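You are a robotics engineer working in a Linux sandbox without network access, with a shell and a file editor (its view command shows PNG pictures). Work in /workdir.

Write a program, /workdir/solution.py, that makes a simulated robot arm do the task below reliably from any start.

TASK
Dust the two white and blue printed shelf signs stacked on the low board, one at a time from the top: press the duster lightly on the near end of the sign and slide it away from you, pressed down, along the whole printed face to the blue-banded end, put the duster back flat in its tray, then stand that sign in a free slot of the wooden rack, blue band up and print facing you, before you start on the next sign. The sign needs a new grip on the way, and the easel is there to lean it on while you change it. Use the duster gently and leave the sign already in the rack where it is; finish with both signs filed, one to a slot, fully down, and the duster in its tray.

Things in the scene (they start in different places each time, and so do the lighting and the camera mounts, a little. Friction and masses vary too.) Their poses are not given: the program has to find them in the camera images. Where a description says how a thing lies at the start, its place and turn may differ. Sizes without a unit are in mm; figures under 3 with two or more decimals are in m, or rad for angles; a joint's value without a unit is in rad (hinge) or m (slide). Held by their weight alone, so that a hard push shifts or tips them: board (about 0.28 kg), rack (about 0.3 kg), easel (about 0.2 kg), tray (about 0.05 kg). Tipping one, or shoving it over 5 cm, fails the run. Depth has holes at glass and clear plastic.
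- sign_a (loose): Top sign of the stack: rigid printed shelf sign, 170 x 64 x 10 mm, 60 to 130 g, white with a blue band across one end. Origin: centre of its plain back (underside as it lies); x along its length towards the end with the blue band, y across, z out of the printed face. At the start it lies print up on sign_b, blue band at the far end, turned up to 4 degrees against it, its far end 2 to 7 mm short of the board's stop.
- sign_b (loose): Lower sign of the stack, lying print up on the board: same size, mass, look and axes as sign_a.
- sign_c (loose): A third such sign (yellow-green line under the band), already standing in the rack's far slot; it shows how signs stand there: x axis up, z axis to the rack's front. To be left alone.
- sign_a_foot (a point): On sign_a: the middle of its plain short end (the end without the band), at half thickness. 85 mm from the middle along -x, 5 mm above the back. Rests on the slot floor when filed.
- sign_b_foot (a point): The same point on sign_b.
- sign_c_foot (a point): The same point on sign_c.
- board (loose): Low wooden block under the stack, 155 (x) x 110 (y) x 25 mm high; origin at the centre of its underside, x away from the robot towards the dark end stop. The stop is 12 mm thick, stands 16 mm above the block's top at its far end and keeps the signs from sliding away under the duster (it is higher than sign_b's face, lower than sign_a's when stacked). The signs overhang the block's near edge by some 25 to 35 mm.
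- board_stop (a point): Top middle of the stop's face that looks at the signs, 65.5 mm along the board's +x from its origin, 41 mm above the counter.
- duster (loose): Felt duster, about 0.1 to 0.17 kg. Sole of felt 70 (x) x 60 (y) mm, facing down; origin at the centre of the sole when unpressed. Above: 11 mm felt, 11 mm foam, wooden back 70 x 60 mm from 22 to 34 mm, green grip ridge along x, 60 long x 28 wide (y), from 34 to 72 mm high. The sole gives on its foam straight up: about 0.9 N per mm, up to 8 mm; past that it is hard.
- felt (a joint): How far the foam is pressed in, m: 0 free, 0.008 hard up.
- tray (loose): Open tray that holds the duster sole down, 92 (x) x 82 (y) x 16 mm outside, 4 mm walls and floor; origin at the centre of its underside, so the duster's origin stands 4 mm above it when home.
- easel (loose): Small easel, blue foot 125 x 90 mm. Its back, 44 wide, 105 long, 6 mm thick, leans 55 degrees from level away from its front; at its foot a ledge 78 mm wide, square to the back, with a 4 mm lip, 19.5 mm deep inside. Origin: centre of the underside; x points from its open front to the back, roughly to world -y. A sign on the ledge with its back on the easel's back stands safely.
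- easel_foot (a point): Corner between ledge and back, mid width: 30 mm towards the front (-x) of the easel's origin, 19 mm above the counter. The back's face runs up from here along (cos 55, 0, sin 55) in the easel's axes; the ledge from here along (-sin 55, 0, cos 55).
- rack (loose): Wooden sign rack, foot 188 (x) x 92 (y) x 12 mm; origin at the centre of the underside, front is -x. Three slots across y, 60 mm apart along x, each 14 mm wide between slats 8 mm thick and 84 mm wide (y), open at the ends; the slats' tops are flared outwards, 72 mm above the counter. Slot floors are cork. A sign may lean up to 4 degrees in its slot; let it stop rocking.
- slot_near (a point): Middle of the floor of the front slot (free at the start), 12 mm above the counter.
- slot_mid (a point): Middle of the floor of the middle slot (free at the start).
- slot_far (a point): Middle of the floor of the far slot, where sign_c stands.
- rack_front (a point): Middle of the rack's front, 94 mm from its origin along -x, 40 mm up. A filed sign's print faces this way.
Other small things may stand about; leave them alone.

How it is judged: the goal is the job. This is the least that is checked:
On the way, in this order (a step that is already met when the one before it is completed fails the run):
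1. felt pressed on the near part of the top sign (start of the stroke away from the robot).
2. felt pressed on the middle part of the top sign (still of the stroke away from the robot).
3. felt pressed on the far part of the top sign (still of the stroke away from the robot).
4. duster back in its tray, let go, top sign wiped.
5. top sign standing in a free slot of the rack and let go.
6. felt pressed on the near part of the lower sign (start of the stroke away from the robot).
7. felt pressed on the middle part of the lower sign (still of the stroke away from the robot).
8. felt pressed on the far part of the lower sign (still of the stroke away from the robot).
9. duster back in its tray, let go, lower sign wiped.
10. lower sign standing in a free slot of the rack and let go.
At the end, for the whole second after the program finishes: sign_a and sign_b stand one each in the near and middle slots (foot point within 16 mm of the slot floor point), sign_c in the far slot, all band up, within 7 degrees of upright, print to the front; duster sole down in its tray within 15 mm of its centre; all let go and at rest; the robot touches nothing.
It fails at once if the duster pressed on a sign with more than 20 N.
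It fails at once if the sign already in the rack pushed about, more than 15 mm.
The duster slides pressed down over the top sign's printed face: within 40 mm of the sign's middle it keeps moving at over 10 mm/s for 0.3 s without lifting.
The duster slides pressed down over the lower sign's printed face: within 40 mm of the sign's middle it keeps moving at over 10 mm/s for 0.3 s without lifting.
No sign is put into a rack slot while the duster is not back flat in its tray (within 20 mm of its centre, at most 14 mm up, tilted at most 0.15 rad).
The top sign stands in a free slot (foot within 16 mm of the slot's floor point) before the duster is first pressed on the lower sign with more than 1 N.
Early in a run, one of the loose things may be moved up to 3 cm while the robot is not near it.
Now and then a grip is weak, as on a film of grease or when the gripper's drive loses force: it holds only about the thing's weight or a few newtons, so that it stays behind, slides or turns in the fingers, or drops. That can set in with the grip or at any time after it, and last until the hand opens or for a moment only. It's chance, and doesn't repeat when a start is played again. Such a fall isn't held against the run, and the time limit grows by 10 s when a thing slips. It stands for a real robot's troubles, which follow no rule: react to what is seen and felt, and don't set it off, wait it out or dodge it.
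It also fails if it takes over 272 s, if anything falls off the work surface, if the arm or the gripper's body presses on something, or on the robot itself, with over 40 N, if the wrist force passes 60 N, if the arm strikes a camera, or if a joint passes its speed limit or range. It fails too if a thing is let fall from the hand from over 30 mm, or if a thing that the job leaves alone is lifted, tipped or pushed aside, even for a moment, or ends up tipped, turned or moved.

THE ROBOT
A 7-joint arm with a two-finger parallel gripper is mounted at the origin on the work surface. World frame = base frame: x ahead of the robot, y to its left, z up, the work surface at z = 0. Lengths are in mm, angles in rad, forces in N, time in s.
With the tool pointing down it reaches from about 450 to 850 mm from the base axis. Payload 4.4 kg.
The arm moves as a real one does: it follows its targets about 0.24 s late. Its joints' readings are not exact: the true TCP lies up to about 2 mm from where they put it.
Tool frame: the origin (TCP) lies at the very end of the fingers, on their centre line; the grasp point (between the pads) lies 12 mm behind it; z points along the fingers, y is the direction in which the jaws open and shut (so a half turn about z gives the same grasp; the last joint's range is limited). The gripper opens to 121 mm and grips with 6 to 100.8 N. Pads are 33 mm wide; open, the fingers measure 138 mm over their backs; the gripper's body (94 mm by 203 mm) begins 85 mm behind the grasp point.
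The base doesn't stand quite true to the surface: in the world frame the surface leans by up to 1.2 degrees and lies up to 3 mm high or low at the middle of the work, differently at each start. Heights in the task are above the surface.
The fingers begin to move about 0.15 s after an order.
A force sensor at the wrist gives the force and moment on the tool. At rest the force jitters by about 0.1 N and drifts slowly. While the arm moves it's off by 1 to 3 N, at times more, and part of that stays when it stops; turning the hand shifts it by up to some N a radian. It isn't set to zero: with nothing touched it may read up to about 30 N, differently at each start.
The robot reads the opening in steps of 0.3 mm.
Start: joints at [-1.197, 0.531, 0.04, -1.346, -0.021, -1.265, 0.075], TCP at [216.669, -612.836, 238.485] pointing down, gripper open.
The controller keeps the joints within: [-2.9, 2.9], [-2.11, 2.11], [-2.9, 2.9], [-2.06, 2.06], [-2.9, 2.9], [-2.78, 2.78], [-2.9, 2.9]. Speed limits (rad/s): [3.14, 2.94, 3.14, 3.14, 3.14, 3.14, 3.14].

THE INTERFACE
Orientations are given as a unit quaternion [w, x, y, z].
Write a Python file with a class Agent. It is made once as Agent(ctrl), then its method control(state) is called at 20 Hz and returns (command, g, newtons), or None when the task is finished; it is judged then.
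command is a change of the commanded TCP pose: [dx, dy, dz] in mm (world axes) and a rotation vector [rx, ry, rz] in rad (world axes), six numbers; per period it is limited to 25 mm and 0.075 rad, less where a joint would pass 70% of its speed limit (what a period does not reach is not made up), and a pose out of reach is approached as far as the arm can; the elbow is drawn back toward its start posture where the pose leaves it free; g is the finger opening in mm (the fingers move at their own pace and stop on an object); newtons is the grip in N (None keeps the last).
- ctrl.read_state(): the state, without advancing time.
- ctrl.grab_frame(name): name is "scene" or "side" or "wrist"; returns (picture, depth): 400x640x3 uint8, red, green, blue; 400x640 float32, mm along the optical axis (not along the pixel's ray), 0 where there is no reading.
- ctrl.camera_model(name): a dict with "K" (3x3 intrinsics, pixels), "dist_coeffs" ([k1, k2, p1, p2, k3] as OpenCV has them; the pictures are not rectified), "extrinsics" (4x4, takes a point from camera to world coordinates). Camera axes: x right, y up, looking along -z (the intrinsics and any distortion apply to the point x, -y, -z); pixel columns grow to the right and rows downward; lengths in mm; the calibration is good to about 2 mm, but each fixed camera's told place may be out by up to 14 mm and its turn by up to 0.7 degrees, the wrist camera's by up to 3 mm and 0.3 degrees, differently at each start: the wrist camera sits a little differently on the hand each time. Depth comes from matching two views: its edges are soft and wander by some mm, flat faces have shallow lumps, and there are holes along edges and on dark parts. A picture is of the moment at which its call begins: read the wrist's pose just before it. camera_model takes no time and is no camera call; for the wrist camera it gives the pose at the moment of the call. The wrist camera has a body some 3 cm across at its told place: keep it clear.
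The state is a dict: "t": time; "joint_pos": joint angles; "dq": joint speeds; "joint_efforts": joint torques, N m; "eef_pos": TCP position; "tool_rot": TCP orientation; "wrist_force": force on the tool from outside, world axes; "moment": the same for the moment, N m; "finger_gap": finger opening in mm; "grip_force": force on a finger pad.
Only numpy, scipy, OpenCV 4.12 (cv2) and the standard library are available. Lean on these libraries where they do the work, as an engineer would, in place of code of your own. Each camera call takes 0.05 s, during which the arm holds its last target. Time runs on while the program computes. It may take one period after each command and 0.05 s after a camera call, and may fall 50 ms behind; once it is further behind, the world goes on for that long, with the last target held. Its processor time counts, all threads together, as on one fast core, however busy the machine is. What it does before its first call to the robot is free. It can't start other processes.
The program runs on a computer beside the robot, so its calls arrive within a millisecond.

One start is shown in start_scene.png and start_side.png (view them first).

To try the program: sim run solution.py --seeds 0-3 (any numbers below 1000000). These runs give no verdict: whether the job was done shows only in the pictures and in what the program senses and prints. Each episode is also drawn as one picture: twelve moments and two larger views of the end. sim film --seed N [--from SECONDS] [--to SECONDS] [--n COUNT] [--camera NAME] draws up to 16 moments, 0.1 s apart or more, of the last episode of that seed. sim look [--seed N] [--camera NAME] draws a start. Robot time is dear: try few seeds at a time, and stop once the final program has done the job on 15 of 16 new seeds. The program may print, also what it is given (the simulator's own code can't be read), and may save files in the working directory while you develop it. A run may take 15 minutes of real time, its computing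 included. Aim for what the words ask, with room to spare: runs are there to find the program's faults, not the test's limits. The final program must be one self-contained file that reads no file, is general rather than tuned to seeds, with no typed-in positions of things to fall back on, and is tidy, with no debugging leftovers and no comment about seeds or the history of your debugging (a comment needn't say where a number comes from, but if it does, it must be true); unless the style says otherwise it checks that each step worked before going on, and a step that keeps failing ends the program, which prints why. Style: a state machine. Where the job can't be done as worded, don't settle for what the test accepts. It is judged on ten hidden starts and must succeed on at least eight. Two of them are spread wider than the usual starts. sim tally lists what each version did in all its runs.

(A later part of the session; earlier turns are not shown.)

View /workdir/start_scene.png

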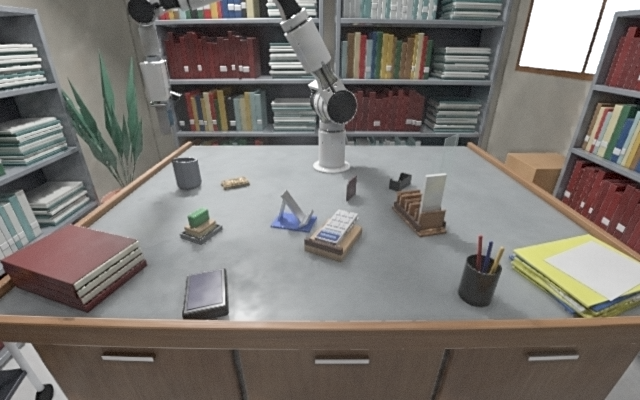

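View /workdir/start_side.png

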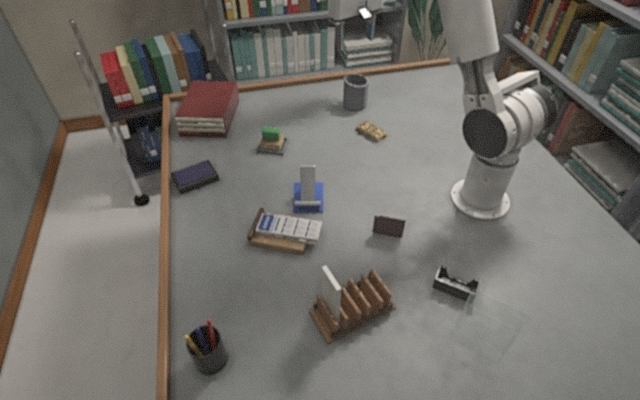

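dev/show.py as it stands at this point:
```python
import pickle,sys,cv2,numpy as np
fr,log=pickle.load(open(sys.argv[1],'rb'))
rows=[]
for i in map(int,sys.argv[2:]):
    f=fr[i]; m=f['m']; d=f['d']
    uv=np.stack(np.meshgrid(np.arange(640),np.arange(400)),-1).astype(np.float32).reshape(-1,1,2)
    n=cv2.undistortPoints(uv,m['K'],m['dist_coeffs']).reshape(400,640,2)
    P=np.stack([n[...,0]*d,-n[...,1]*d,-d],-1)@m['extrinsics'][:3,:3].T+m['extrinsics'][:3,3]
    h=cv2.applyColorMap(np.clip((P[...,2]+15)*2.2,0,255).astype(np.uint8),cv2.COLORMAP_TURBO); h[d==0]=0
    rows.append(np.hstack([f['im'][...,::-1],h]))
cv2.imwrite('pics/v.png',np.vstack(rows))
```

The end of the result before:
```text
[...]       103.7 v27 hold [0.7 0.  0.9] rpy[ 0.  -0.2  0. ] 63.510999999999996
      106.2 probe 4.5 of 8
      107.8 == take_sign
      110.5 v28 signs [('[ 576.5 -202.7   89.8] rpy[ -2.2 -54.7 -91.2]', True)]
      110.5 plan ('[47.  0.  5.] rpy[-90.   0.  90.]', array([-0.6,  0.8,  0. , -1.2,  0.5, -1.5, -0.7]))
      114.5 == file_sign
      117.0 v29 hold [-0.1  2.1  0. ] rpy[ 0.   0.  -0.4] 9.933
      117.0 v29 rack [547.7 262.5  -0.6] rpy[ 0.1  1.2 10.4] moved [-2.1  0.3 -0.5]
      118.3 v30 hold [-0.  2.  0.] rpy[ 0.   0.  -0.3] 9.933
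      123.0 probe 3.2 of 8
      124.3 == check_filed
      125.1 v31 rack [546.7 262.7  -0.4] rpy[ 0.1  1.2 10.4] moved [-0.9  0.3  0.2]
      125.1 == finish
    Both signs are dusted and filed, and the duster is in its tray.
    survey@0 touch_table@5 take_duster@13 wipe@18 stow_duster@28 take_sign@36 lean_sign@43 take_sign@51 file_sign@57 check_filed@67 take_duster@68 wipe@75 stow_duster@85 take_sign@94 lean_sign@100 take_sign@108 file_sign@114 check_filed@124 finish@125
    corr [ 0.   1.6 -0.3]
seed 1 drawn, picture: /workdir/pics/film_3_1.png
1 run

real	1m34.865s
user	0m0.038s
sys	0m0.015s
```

View /workdir/pics/film_3_1.png

```bash
cd /workdir; cat > dev/plot.py <<'E'
import sys,numpy as np,cv2
rows=[l.split() for l in open(f'data/{sys.argv[1]}/st')]; A=np.array([r[:-1] for r in rows],float); N=[r[-1] for r in rows]
t0,t1=(float(sys.argv[2]),float(sys.argv[3])) if len(sys.argv)>2 else (0,A[-1,0]); out=[]
F=A[:,7:10]-A[:3,7:10].mean(0)
for a,b in zip(np.linspace(t0,t1,5)[:-1],np.linspace(t0,t1,5)[1:]):
    im=np.full((300,1600,3),255,np.uint8); X=lambda t:((t-a)/(b-a)*1600)
    for f in range(-10,20,5): cv2.line(im,(0,190-10*f),(1600,190-10*f),(200,)*3 if f else (90,)*3)
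    for t in range(int(a)+1,int(b)+1,2): cv2.putText(im,str(t),(int(X(t)),295),0,.4,(0,0,0))
    for i,c in enumerate([(0,0,255),(0,160,0),(255,0,0)]): cv2.polylines(im,[np.c_[X(A[:,0]),190-10*F[:,i]].astype(np.int32)],False,c)
    cv2.polylines(im,[np.c_[X(A[:,0]),100-A[:,10]*.8].astype(np.int32)],False,(0,0,0)); cv2.polylines(im,[np.c_[X(A[:,0]),100-A[:,11]].astype(np.int32)],False,(200,0,200))
    for i in range(1,len(N)):
        if N[i]!=N[i-1]: cv2.putText(im,'|'+N[i],(int(X(A[i,0])),12),0,.5,(0,0,0))
    out.append(im)
cv2.imwrite('pics/v.png',np.vstack(out))
E
python3 dev/plot.py 1338731
```

View /workdir/pics/v.png

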